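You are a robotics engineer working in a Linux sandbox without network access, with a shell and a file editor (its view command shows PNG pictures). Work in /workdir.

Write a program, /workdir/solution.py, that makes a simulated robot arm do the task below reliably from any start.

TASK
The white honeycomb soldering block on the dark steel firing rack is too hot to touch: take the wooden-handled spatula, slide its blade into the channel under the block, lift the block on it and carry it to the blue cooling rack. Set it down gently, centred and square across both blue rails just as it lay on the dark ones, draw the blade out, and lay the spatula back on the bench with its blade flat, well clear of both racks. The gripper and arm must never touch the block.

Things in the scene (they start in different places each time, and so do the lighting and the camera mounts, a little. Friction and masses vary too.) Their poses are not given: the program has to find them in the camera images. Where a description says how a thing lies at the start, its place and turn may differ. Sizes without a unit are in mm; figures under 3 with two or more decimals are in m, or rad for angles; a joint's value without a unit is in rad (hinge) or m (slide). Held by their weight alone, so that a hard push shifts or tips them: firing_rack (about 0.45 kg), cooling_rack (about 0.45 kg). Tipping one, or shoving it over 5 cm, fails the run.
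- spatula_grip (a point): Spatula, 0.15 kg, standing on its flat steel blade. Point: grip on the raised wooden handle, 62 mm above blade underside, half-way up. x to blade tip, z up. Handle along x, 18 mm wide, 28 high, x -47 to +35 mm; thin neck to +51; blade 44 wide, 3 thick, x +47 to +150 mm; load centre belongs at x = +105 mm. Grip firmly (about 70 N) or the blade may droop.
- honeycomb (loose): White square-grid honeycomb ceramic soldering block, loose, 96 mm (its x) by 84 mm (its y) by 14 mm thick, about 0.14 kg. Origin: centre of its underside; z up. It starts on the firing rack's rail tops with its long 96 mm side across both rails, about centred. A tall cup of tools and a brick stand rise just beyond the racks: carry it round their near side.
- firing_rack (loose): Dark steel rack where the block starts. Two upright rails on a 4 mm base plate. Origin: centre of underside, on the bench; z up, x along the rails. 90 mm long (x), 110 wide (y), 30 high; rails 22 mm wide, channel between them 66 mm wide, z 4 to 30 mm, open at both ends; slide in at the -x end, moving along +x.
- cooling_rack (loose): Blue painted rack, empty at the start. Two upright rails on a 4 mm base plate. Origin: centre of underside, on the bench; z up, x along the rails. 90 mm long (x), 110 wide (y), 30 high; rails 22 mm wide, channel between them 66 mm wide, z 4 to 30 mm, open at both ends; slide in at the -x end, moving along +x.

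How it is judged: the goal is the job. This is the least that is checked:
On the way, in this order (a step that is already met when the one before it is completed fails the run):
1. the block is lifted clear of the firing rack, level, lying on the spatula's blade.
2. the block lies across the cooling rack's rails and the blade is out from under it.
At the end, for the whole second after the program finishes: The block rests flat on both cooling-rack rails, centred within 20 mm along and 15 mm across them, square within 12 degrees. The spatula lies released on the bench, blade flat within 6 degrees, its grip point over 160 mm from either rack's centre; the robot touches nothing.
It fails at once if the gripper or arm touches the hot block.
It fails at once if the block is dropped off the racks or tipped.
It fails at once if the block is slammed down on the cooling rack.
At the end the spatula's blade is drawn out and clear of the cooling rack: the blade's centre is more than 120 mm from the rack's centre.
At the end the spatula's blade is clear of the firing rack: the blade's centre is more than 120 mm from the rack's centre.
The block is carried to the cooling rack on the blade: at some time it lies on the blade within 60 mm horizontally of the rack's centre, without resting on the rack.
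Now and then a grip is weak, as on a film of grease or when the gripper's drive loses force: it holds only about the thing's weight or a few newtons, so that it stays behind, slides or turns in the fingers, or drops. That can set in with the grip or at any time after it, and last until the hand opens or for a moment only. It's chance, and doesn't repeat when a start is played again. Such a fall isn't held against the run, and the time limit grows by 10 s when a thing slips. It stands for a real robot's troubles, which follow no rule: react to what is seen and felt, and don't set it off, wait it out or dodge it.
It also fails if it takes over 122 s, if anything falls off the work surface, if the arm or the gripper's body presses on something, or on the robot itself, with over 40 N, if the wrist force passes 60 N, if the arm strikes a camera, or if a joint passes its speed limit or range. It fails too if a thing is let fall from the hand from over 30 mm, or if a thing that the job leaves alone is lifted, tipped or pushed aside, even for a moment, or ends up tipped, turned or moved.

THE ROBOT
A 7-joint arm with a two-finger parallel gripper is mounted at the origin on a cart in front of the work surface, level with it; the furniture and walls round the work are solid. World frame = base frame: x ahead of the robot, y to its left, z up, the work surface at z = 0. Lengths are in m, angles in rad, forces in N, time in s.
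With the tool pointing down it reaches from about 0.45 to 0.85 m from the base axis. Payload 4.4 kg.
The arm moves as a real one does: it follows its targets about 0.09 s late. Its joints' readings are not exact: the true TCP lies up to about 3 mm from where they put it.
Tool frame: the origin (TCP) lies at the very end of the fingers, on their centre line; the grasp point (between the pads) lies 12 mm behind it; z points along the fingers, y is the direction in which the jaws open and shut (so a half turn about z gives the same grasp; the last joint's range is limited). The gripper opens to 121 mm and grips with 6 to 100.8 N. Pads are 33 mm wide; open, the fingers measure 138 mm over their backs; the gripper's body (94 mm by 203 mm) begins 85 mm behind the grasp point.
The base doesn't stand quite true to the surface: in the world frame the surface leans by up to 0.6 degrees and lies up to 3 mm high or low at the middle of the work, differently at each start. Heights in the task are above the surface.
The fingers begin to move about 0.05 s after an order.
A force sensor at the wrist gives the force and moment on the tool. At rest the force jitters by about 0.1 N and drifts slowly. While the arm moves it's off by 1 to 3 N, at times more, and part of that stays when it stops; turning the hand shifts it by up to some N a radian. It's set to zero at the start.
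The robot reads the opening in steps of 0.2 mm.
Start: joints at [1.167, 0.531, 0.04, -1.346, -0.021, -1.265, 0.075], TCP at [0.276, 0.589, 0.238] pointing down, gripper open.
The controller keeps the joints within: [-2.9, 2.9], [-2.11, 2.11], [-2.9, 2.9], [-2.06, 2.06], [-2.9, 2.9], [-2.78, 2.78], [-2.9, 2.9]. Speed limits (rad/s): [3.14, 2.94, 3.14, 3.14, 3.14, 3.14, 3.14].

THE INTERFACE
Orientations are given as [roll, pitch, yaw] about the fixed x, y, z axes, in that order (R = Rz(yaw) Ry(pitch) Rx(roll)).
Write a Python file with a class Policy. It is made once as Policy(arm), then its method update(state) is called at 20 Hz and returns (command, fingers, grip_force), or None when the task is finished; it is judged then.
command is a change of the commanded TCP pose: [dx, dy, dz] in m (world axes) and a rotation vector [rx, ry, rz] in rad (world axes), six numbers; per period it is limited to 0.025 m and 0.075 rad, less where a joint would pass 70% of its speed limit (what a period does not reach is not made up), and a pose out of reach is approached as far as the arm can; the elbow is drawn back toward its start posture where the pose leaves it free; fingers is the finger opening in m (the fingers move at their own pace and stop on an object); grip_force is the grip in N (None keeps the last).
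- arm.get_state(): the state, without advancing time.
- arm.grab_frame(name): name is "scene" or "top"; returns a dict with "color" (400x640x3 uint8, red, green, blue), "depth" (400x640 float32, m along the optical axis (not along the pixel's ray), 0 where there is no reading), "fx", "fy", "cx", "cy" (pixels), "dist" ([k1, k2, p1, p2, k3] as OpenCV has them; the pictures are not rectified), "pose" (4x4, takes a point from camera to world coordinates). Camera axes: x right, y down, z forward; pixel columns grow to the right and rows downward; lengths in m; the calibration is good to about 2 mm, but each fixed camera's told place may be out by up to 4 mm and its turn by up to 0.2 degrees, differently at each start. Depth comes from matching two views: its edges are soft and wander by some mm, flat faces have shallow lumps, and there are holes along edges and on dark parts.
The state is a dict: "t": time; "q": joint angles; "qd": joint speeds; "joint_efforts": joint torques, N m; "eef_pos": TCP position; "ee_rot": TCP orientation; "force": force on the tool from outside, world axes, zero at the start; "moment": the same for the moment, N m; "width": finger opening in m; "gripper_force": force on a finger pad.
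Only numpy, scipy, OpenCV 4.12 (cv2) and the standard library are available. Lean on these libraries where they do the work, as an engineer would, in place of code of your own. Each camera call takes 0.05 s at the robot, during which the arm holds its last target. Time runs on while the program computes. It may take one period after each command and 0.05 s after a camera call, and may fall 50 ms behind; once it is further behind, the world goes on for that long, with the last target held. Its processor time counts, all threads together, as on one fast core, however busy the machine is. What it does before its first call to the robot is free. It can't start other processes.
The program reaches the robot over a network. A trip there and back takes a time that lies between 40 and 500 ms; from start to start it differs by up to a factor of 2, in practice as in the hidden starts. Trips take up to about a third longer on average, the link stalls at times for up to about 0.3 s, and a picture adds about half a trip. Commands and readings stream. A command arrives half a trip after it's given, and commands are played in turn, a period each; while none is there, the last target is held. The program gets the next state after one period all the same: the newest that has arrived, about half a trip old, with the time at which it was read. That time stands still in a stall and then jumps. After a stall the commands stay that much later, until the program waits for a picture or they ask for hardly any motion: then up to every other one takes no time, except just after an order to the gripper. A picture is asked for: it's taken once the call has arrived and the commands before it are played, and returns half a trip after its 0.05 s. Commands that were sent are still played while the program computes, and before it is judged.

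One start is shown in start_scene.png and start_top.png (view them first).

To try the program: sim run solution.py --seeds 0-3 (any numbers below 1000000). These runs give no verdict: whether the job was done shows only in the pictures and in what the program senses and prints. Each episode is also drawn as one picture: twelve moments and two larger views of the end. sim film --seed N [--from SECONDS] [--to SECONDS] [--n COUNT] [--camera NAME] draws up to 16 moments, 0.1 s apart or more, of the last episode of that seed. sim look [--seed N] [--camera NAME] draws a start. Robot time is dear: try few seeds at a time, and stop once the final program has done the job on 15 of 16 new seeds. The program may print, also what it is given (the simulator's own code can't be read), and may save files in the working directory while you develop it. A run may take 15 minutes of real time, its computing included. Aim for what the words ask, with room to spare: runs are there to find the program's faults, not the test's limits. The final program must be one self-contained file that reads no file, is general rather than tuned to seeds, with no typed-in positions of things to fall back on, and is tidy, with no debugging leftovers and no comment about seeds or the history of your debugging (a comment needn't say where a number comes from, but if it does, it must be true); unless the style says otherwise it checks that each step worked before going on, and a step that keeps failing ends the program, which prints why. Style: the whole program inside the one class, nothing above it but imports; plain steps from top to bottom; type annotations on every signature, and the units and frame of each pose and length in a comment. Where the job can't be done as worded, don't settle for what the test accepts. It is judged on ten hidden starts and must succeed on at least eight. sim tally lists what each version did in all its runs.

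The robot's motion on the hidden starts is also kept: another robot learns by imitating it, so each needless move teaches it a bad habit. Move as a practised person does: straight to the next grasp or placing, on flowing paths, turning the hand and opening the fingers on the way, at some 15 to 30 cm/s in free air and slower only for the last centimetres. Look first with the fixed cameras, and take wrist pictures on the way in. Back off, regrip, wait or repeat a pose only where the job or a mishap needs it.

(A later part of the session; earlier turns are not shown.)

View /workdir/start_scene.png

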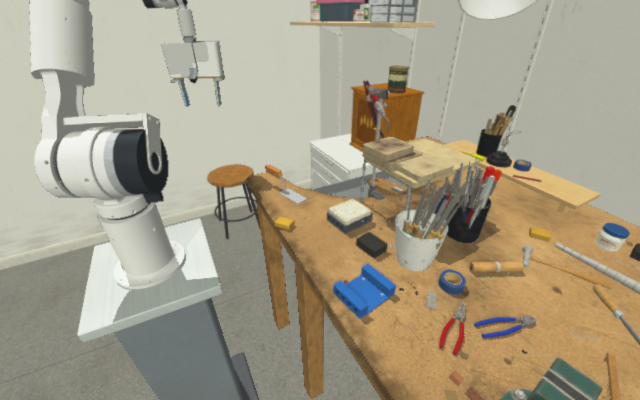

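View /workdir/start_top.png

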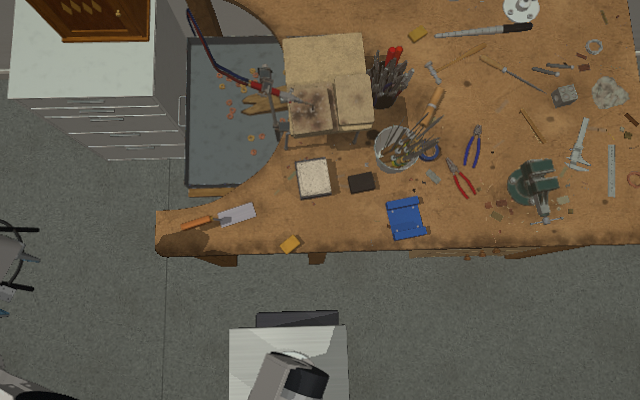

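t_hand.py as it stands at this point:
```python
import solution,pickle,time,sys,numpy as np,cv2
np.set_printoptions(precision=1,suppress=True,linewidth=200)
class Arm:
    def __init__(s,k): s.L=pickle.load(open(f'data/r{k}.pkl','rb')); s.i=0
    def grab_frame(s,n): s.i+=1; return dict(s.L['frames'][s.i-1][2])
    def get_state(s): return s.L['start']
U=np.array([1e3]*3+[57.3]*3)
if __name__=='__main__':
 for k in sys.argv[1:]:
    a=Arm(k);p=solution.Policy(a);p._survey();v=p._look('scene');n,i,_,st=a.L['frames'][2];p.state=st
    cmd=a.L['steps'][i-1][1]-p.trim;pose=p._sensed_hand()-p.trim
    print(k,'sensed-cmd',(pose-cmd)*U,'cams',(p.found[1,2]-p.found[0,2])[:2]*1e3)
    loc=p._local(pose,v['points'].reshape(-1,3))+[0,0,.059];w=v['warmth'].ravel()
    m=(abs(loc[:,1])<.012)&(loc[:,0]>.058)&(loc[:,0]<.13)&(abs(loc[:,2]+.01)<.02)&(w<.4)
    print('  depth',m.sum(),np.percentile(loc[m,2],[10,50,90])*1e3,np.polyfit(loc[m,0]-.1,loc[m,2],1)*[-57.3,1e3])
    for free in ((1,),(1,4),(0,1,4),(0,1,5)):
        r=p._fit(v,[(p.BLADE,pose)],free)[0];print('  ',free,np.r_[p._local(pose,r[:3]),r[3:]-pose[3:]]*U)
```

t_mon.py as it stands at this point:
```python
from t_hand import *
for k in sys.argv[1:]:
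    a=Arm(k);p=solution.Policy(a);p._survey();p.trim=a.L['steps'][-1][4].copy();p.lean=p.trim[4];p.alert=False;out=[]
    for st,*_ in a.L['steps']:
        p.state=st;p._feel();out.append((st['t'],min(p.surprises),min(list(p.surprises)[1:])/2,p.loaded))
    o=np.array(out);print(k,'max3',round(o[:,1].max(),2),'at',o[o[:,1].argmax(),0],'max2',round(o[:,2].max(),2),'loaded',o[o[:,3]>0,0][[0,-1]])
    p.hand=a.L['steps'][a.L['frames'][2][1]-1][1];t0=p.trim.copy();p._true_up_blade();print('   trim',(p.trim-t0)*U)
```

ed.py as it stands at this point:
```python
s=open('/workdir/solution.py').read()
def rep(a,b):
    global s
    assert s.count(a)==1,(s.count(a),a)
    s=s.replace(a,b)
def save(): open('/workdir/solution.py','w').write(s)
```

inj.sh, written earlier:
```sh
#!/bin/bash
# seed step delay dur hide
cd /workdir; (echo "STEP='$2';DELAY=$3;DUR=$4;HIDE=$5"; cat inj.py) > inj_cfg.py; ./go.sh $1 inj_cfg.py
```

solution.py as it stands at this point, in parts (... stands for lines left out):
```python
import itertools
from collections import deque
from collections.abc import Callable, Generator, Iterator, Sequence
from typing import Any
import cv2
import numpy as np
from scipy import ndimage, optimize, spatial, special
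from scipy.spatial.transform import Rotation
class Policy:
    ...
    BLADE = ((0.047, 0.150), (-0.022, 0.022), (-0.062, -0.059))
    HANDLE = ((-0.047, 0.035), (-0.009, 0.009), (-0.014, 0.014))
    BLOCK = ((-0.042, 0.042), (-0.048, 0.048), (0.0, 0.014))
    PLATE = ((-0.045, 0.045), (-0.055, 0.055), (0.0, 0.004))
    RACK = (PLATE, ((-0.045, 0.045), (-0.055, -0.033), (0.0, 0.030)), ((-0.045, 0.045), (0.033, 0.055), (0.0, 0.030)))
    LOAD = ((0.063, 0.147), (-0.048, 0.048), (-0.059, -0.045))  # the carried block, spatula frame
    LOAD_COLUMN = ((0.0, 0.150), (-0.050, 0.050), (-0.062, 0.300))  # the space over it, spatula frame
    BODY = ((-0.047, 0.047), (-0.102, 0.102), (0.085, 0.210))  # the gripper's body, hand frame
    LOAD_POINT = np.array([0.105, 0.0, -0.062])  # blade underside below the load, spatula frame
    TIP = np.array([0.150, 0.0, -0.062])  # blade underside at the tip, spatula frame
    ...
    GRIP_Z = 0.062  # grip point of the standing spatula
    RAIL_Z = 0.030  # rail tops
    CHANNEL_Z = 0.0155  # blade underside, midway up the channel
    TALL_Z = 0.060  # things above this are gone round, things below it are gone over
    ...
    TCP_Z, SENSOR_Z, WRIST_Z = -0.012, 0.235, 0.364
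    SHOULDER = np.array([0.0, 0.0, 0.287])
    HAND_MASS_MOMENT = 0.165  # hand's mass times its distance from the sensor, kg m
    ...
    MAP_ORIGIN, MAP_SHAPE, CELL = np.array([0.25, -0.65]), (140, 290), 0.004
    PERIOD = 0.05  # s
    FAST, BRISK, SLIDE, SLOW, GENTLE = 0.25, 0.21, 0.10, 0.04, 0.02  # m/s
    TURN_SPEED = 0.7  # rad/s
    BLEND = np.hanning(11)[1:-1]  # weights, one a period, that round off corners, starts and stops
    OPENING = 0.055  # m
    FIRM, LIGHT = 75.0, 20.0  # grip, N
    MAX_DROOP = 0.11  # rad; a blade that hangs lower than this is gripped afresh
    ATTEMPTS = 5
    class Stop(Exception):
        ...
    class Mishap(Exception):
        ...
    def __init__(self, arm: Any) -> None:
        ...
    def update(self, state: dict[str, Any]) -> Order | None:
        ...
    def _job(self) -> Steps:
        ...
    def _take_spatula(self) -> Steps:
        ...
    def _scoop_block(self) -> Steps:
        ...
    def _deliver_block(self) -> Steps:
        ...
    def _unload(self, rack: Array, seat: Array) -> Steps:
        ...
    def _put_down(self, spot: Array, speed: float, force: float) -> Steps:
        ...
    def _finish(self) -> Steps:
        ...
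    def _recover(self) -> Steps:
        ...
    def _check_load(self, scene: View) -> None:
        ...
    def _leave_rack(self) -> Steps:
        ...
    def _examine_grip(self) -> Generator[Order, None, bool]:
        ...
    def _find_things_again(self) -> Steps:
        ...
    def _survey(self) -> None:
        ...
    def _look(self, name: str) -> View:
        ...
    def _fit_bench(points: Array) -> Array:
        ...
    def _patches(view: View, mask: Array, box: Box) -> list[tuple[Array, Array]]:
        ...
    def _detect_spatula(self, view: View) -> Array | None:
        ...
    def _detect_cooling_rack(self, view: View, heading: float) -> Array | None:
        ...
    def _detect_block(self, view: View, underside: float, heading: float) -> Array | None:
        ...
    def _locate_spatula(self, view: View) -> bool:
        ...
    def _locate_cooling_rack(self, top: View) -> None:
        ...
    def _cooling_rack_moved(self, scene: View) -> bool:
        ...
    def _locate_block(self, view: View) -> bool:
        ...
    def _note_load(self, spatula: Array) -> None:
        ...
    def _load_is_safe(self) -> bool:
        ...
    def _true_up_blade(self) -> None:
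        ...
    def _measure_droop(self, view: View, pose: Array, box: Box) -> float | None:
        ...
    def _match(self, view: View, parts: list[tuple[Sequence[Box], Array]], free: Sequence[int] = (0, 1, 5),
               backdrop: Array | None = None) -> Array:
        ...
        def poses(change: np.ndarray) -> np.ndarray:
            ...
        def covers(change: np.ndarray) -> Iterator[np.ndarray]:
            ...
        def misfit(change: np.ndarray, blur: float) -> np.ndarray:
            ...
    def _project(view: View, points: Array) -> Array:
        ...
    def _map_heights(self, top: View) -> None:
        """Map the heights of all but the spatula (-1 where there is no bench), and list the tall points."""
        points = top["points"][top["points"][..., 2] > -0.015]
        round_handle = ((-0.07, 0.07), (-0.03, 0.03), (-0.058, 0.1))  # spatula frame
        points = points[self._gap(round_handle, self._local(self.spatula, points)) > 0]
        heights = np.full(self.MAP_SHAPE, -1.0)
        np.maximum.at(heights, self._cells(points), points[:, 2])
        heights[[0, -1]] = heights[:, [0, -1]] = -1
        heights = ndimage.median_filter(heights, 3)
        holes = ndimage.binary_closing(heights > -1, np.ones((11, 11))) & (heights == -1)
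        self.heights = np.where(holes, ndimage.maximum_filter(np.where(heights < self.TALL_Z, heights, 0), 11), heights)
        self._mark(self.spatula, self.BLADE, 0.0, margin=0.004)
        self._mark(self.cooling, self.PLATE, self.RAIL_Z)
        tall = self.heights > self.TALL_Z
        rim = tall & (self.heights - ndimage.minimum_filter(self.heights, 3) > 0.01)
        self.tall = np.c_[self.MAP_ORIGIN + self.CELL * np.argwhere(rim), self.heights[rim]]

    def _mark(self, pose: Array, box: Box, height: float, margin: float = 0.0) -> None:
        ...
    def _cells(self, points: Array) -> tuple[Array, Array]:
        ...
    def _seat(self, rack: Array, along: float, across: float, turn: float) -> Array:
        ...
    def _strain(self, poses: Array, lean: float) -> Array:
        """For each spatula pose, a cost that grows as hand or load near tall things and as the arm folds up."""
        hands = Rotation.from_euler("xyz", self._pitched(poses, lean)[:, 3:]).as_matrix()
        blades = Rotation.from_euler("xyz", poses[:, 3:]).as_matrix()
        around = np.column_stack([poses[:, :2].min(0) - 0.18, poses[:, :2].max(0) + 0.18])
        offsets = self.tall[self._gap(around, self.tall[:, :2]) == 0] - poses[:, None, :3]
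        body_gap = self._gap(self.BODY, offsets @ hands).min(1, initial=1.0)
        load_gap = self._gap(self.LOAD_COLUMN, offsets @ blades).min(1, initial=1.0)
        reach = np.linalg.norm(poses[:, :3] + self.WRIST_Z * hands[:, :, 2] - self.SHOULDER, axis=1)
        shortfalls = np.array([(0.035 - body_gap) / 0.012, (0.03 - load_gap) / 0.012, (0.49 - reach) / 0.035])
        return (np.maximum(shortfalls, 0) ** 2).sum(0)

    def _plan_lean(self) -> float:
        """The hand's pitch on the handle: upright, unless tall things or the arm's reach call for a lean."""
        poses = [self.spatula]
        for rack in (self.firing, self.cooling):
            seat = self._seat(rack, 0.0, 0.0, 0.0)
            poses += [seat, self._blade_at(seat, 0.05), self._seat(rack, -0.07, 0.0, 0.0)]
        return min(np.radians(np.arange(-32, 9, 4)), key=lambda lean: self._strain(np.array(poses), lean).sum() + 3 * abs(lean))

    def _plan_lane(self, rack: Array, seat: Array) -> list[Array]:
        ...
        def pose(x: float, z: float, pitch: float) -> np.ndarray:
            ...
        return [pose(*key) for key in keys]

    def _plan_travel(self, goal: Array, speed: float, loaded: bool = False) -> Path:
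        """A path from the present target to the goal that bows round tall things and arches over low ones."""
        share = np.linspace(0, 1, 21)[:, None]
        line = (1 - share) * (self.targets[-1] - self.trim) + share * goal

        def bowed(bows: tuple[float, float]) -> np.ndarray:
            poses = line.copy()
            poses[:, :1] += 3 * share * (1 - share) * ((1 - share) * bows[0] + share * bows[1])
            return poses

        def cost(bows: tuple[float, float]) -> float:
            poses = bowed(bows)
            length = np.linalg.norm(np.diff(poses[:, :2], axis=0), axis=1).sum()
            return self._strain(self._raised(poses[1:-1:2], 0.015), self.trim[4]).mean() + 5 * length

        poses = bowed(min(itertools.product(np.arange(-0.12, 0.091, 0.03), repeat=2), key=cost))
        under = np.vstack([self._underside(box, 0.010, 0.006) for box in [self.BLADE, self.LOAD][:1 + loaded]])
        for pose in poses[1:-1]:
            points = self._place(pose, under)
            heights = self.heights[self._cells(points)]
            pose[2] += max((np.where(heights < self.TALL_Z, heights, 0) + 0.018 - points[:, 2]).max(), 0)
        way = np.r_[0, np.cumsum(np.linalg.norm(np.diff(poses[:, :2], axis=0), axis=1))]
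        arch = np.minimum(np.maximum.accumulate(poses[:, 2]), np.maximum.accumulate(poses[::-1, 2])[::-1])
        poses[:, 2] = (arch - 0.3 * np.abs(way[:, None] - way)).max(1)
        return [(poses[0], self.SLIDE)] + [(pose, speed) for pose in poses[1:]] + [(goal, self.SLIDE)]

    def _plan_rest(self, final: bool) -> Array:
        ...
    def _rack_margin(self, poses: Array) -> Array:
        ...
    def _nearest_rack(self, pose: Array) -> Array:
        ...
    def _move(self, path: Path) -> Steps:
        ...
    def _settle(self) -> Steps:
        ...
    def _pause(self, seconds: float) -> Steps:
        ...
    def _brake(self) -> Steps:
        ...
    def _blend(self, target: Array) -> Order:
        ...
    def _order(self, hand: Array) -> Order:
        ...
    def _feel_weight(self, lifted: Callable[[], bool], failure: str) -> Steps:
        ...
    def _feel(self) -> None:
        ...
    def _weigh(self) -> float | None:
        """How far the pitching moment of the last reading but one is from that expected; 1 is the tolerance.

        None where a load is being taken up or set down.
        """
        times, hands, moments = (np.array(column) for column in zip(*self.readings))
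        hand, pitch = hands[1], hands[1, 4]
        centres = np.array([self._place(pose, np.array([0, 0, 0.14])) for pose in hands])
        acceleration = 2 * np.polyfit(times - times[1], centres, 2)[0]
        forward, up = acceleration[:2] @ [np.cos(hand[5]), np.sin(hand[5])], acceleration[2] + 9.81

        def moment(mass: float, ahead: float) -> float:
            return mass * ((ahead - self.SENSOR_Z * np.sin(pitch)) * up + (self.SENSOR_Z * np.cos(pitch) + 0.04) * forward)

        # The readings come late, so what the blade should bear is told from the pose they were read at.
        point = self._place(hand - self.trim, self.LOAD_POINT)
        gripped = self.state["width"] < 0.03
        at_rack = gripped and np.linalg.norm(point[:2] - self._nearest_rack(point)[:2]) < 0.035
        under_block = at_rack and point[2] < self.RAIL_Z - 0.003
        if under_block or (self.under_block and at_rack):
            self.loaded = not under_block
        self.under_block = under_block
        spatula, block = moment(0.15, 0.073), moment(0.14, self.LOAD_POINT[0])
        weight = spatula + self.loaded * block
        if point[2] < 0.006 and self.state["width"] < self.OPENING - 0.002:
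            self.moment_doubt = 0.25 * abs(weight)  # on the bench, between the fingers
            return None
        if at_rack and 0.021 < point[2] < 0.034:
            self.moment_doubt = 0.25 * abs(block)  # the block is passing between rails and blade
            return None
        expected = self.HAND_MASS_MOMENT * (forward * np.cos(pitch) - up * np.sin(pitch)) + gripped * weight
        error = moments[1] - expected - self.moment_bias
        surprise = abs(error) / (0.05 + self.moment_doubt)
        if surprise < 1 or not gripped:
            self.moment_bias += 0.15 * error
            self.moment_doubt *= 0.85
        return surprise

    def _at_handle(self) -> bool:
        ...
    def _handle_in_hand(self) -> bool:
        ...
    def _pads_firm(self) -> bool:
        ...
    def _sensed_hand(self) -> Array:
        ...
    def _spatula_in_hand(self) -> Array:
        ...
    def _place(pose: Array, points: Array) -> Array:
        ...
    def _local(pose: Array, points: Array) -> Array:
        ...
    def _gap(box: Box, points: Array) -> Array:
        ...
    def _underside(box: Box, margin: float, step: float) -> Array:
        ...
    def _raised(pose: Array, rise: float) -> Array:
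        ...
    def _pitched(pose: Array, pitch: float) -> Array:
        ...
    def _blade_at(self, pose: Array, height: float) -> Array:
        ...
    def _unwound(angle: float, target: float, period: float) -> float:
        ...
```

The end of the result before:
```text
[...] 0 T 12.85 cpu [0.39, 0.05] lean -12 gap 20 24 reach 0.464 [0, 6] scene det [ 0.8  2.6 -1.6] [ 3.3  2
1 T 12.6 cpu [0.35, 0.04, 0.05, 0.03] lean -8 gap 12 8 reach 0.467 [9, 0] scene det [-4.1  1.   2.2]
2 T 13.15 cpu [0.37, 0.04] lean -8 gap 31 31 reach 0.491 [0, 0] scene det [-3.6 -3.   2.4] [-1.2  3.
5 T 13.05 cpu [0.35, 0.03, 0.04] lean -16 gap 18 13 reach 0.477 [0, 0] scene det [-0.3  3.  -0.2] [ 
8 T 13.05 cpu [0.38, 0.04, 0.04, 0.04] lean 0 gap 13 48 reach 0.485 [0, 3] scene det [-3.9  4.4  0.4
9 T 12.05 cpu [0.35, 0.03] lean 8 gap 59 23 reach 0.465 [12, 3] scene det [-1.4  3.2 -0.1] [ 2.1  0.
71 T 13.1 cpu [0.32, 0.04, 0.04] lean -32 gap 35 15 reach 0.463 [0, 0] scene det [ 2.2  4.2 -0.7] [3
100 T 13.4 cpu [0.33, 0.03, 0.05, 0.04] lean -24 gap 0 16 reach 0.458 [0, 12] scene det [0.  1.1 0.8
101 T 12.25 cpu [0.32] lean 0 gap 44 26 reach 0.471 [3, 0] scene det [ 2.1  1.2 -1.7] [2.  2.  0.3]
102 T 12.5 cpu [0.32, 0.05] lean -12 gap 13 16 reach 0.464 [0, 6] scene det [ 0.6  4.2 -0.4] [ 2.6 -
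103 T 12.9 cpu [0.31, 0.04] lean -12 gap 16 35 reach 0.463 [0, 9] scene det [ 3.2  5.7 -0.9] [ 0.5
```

```bash
cd /workdir; cat >> t_plan.py <<'E'
if len(sys.argv)==2:
    np.set_printoptions(precision=3)
    G=p._gap(p.BODY,(p.tall-H[:,None,:3])@hands)
    for i in range(25,len(H)):
        if G[i].min()<.014: print(i,H[i],G[i].min().round(3),p.tall[G[i].argmin()])
E
python3 t_plan.py 100 | cut -c1-150 | head -50; cat > t_mon.py <<'E'
from t_hand import *
import glob,re
for k in sys.argv[1:]:
    a=Arm(k);p=solution.Policy(a);p._survey();p.alert=False;out=[]
    for st,_,_,_,tr in a.L['steps']:
        p.trim=tr;p.state=st;p._feel();out.append((st['t'],min(p.surprises),min(list(p.surprises)[1:])/2,p.loaded))
    o=np.array(out);print(k,'max3',round(o[:,1].max(),2),'at',o[o[:,1].argmax(),0],'max2',round(o[:,2].max(),2),'at',o[o[:,2].argmax(),0],'stalls',int((np.diff(o[:,0])>.14).sum())-len(a.L['frames'])+4)
E
python3 t_mon.py 1 3 4 9 10 11 25 64
```

```text
100 T 13.4 cpu [1.12, 0.08, 0.05, 0.04] lean -24 gap 0 16 reach 0.458 [0, 12] scene det [0.  1.1 0.8] [0.7 2.2 0.8]
120 [ 0.553 -0.005  0.078  0.    -0.419 -1.618] 0.012 [ 0.654 -0.03   0.174]
121 [ 0.553 -0.007  0.079  0.    -0.419 -1.618] 0.01 [ 0.654 -0.03   0.174]
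122 [ 0.553 -0.008  0.08   0.    -0.419 -1.618] 0.009 [ 0.654 -0.03   0.174]
123 [ 0.553 -0.009  0.081  0.    -0.419 -1.618] 0.009 [ 0.658 -0.03   0.176]
124 [ 0.553 -0.009  0.082  0.    -0.419 -1.618] 0.009 [ 0.658 -0.03   0.176]
125 [ 0.553 -0.009  0.084  0.    -0.419 -1.618] 0.01 [ 0.658 -0.03   0.176]
126 [ 0.553 -0.009  0.086  0.    -0.419 -1.618] 0.01 [ 0.658 -0.03   0.176]
127 [ 0.553 -0.009  0.088  0.    -0.419 -1.618] 0.012 [ 0.658 -0.03   0.176]
128 [ 0.553 -0.009  0.089  0.    -0.419 -1.618] 0.013 [ 0.634 -0.034  0.188]
129 [ 0.553 -0.009  0.091  0.    -0.419 -1.618] 0.013 [ 0.646 -0.034  0.191]
130 [ 0.553 -0.009  0.093  0.    -0.419 -1.618] 0.012 [ 0.646 -0.034  0.191]
131 [ 0.553 -0.009  0.095  0.    -0.419 -1.618] 0.012 [ 0.646 -0.034  0.191]
132 [ 0.553 -0.009  0.097  0.    -0.419 -1.618] 0.012 [ 0.658 -0.034  0.194]
133 [ 0.553 -0.009  0.099  0.    -0.419 -1.618] 0.012 [ 0.658 -0.034  0.194]
134 [ 0.552 -0.01   0.101  0.    -0.419 -1.617] 0.013 [ 0.658 -0.034  0.194]
135 [ 0.55  -0.011  0.103  0.    -0.419 -1.616] 0.013 [ 0.658 -0.034  0.194]
136 [ 0.547 -0.013  0.105  0.    -0.419 -1.613] 0.012 [ 0.638 -0.038  0.203]
137 [ 0.542 -0.017  0.107  0.    -0.419 -1.609] 0.009 [ 0.638 -0.038  0.203]
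138 [ 0.535 -0.022  0.108  0.    -0.419 -1.604] 0.005 [ 0.638 -0.038  0.203]
139 [ 0.528 -0.028  0.109  0.    -0.419 -1.598] 0.003 [ 0.622 -0.042  0.205]
140 [ 0.52  -0.034  0.11   0.    -0.419 -1.59 ] 0.0 [ 0.622 -0.042  0.205]
141 [ 0.512 -0.041  0.11   0.    -0.419 -1.583] 0.004 [ 0.618 -0.046  0.204]
142 [ 0.505 -0.049  0.11   0.    -0.419 -1.575] 0.011 [ 0.618 -0.046  0.204]
1 max3 0.28 at 13.5083 max2 0.28 at 13.7167 stalls 0
3 max3 0.34 at 12.4333 max2 0.28 at 12.3917 stalls 0
4 max3 0.31 at 3.1917 max2 0.22 at 10.8417 stalls 1
9 max3 0.37 at 9.5 max2 0.32 at 12.6 stalls 0
10 max3 0.49 at 9.3167 max2 0.29 at 9.3167 stalls 0
11 max3 0.39 at 13.525 max2 0.2 at 9.875 stalls 0
25 max3 0.63 at 13.2667 max2 0.32 at 13.2167 stalls 0
64 max3 0.65 at 3.075 max2 0.33 at 3.075 stalls 0
```

```bash
cd /workdir; python3 - <<'E'
from ed import *
import ed
def span(a,b,new):
    t=ed.s;i=t.index(a);j=t.index(b,i);ed.s=t[:i]+new+t[j:]
span("        def bowed(","        under = np.vstack",'''        pulls = 3 * share * (1 - share) * np.c_[1 - share, share]

        def bowed(bows: np.ndarray) -> np.ndarray:
            """The Bezier curve whose two control points lie so far (x, y, x, y) off the straight line."""
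            return line + np.pad(pulls @ bows.reshape(2, 2), ((0, 0), (0, 4)))

        def cost(bows: np.ndarray) -> float:
            poses = bowed(bows)
            strain = self._strain(self._raised(poses, 0.01), self.trim[4])
            lengths = np.linalg.norm(np.diff(poses[:, :2], axis=0), axis=1)
            return lengths @ (1 + (strain[1:] + strain[:-1]) / 2) + bows @ bows

        simplex = np.vstack([np.zeros(4), np.diag([-0.05, 0.04, -0.05, 0.04])])
        search = {"initial_simplex": simplex, "maxfev": 60, "xatol": 0.003}
        poses = bowed(optimize.minimize(cost, simplex[0], method="Nelder-Mead", options=search).x)
''')
ed.s=ed.s.replace("share * goal\n\n        pulls","share * goal\n        pulls")
rep("(0.035 - body_gap) / 0.012, (0.03 - load_gap) / 0.012, (0.49 - reach) / 0.035]","(0.035 - body_gap) / 0.011, (0.025 - load_gap) / 0.011, (0.485 - reach) / 0.03]")
rep("np.arange(-32, 9, 4)","np.arange(-36, 9, 4)")
rep("surprise = abs(error) / (0.05 + self.moment_doubt)","surprise = abs(error) / (0.05 + self.moment_doubt + 0.03 * np.linalg.norm(acceleration))")
save()
E
OMP_NUM_THREADS=1 python3 t_plan.py $(seq 0 11) 25 26 63 64 71 100 101 102 103 | cut -c1-95
```

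View /workdir/pics/p.png

```text
0 T 12.85 cpu [0.37, 0.04, 0.09, 0.04] lean -12 gap 22 24 reach 0.475 [0, 9] scene det [ 0.8  2
1 T 12.65 cpu [0.39, 0.06, 0.1, 0.03] lean -8 gap 17 8 reach 0.47 [9, 0] scene det [-4.1  1.   
2 T 13.15 cpu [0.34, 0.08, 0.04] lean -8 gap 34 36 reach 0.491 [0, 0] scene det [-3.6 -3.   2.4
3 T 12.75 cpu [0.37, 0.05, 0.09] lean 8 gap 31 44 reach 0.477 [3, 0] scene det [ 2.7 -0.6 -2.1]
4 T 13.25 cpu [0.35, 0.04, 0.08, 0.06] lean -32 gap 27 34 reach 0.458 [0, 3] scene det [-0.1  3
5 T 13.1 cpu [0.37, 0.06, 0.09] lean -16 gap 26 13 reach 0.477 [0, 0] scene det [-0.3  3.  -0.2
6 T 12.7 cpu [0.35, 0.07, 0.04] lean 0 gap 34 21 reach 0.482 [0, 0] scene det [ 3.8  2.9 -1. ] 
7 T 13.15 cpu [0.33, 0.04, 0.06] lean 0 gap 33 31 reach 0.486 [0, 0] scene det [-0.6  1.7  0.9]
8 T 13.05 cpu [0.42, 0.04, 0.08, 0.06] lean 0 gap 13 35 reach 0.484 [0, 3] scene det [-3.9  4.4
9 T 11.9 cpu [0.32, 0.03, 0.05] lean 8 gap 59 23 reach 0.469 [12, 3] scene det [-1.4  3.2 -0.1]
10 T 12.85 cpu [0.34, 0.07, 0.07] lean -24 gap 29 19 reach 0.474 [12, 0] scene det [ 0.7  5.5 -
11 T 12.6 cpu [0.33, 0.04, 0.1, 0.03] lean -36 gap 28 21 reach 0.454 [0, 0] scene det [ 1.6  2.
25 T 12.75 cpu [0.35, 0.07, 0.04] lean 4 gap 30 45 reach 0.483 [0, 6] scene det [0.1 0.5 0.9] [
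26 T 13.15 cpu [0.38, 0.04, 0.09, 0.05] lean 0 gap 39 21 reach 0.476 [0, 6] scene det [-3.1  2.
63 T 12.6 cpu [0.35, 0.06, 0.03] lean -4 gap 30 35 reach 0.476 [0, 0] scene det [-0.6  2.4  0.8
64 T 12.8 cpu [0.33, 0.07, 0.11, 0.04] lean -28 gap 23 3 reach 0.454 [12, 0] scene det [-0.3 -0
71 T 13.1 cpu [0.36, 0.07, 0.07] lean -32 gap 35 15 reach 0.47 [0, 0] scene det [ 2.2  4.2 -0.7
100 T 13.55 cpu [0.36, 0.05, 0.09, 0.08] lean -24 gap 9 16 reach 0.458 [0, 12] scene det [0.  1
101 T 12.25 cpu [0.37, 0.06, 0.05] lean 0 gap 44 26 reach 0.471 [3, 0] scene det [ 2.1  1.2 -1.
102 T 12.55 cpu [0.36, 0.05, 0.09, 0.04] lean -12 gap 19 16 reach 0.464 [0, 6] scene det [ 0.6 
103 T 12.95 cpu [0.35, 0.04, 0.08, 0.06] lean -12 gap 17 31 reach 0.463 [0, 9] scene det [ 3.2
```

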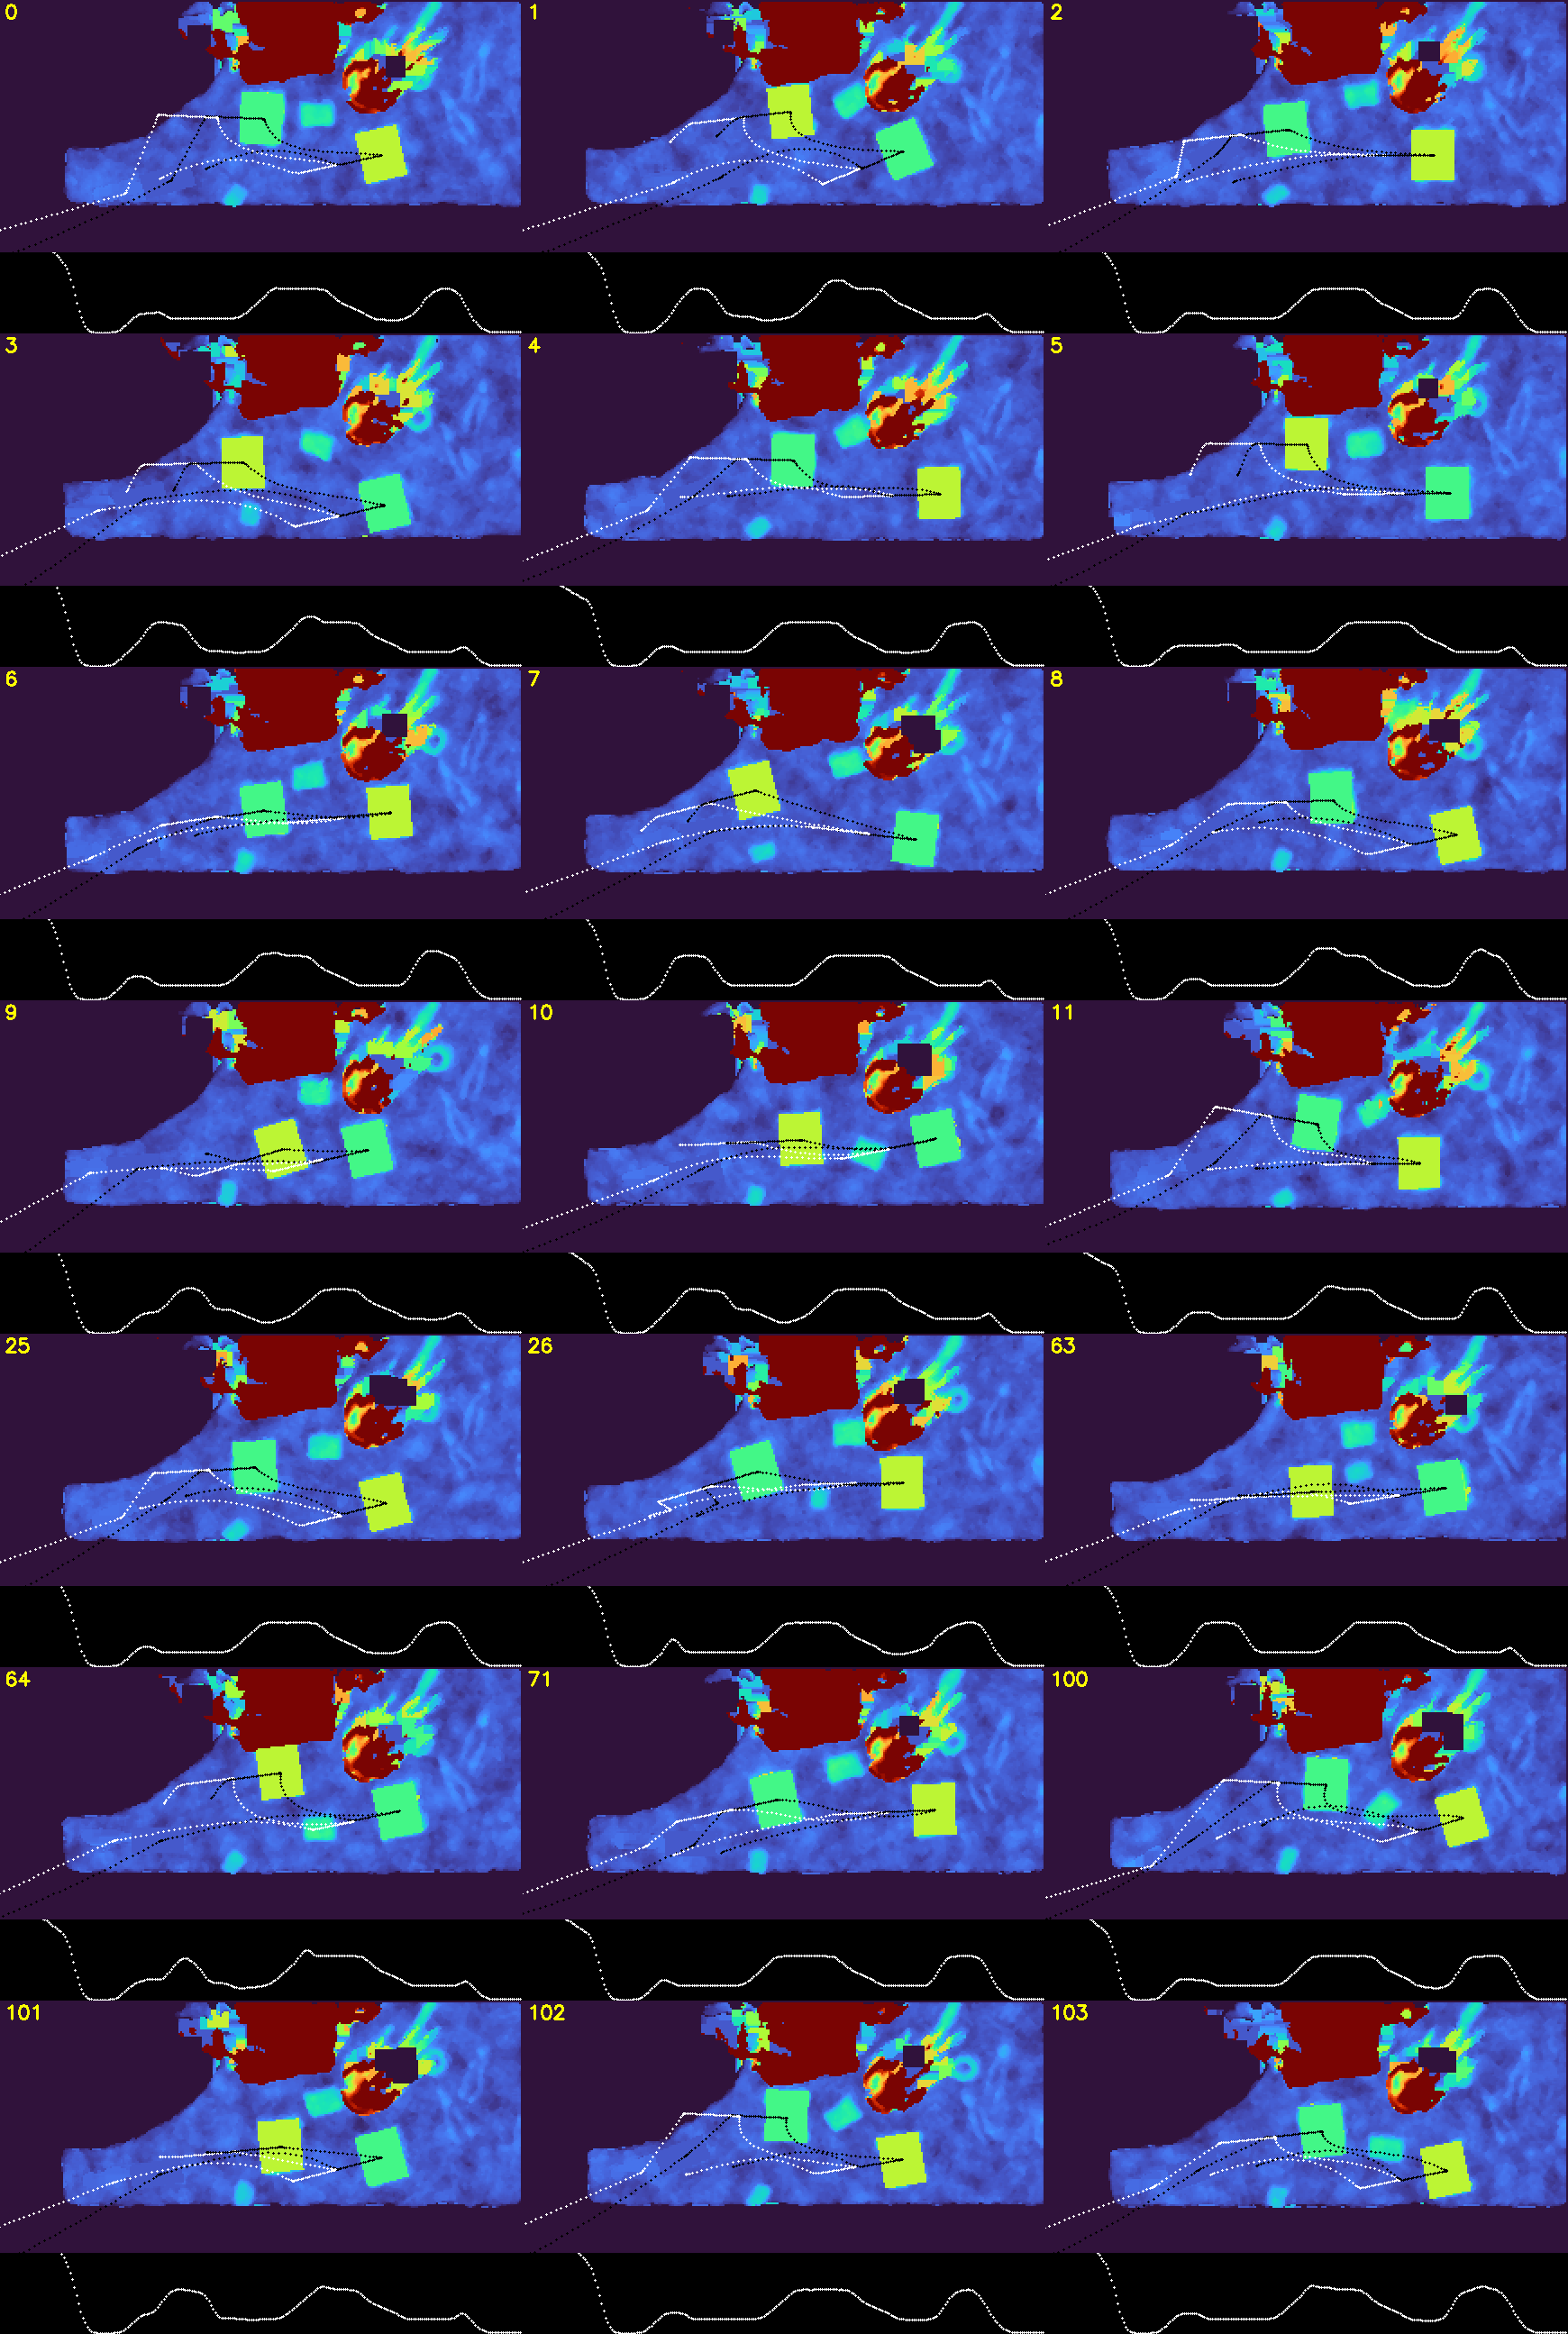

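```bash
cd /workdir; python3 - <<'E'
from ed import *
rep("poses += [seat, self._blade_at(seat, 0.05), self._seat(rack, -0.07, 0.0, 0.0)]","poses += [seat, self._blade_at(seat, 0.05), self._pitched(self._seat(rack, -0.07, 0.0, 0.0), 0.1)]")
rep("self.heights[rim]]","self.heights[rim]][::2]")
save()
E
OMP_NUM_THREADS=1 python3 t_plan.py 0 1 4 8 11 64 100 102 103 | cut -c1-85; ./inj.sh 102 _scoop_block 0.7 30 1; ./inj.sh 103 _unload 0.5 30 0; ./inj.sh 104 _scoop_block 0.6 30 0
```

```text
0 T 12.85 cpu [0.39, 0.04, 0.07, 0.04] lean -12 gap 23 24 reach 0.475 [0, 9] scene de
1 T 12.6 cpu [0.37, 0.04, 0.05] lean -12 gap 24 8 reach 0.464 [12, 0] scene det [-4.1
4 T 13.25 cpu [0.33, 0.04, 0.06, 0.04] lean -32 gap 27 35 reach 0.458 [0, 3] scene de
8 T 13.1 cpu [0.41, 0.03, 0.05, 0.05] lean -4 gap 13 35 reach 0.47 [0, 3] scene det [
11 T 12.6 cpu [0.36, 0.03, 0.05] lean -36 gap 28 21 reach 0.454 [0, 0] scene det [ 1.
64 T 12.8 cpu [0.34, 0.05, 0.06] lean -28 gap 23 3 reach 0.454 [12, 0] scene det [-0.
100 T 13.65 cpu [0.35, 0.04, 0.05, 0.05] lean -28 gap 15 16 reach 0.441 [0, 15] scene
102 T 12.5 cpu [0.33, 0.03, 0.05, 0.04] lean -16 gap 26 17 reach 0.466 [0, 9] scene d
103 T 12.95 cpu [0.33, 0.03, 0.04, 0.04] lean -12 gap 18 30 reach 0.463 [0, 9] scene 
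seed 102: ran (29.93 s, 0.57 s of it while the program computed)
  peaks (forces smoothed over 0.04 s; joint_speed as a share of its limit): {'wrist_N': 9.24, 'joint_speed': 0.24}
  printed:
    At 5.7 s the blade has turned in the fingers.
    At 11.8 s the blade has turned in the fingers.
    Done: the block is 0.7 mm along, 4.5 mm across and 2.5 deg off the rack's centre.
seed 102 drawn, picture: /workdir/pics/film_33_102.png
1 run
seed 103: ran (28.11 s, 0.51 s of it while the program computed)
  peaks (forces smoothed over 0.04 s; joint_speed as a share of its limit): {'wrist_N': 6.8, 'joint_speed': 0.28}
  printed:
    At 11.1 s the grip gave way.
    Done: the block is -0.9 mm along, -1.6 mm across and 0.4 deg off the rack's centre.
seed 103 drawn, picture: /workdir/pics/film_34_103.png
1 run
seed 104: ran (26.41 s, 0.49 s of it while the program computed)
  peaks (forces smoothed over 0.04 s; joint_speed as a share of its limit): {'wrist_N': 3.94, 'joint_speed': 0.22}
  printed:
    At 6.2 s the grip gave way.
    Done: the block is -1.3 mm along, 1.2 mm across and -0.2 deg off the rack's centre.
seed 104 drawn, picture: /workdir/pics/film_35_104.png
1 run
```

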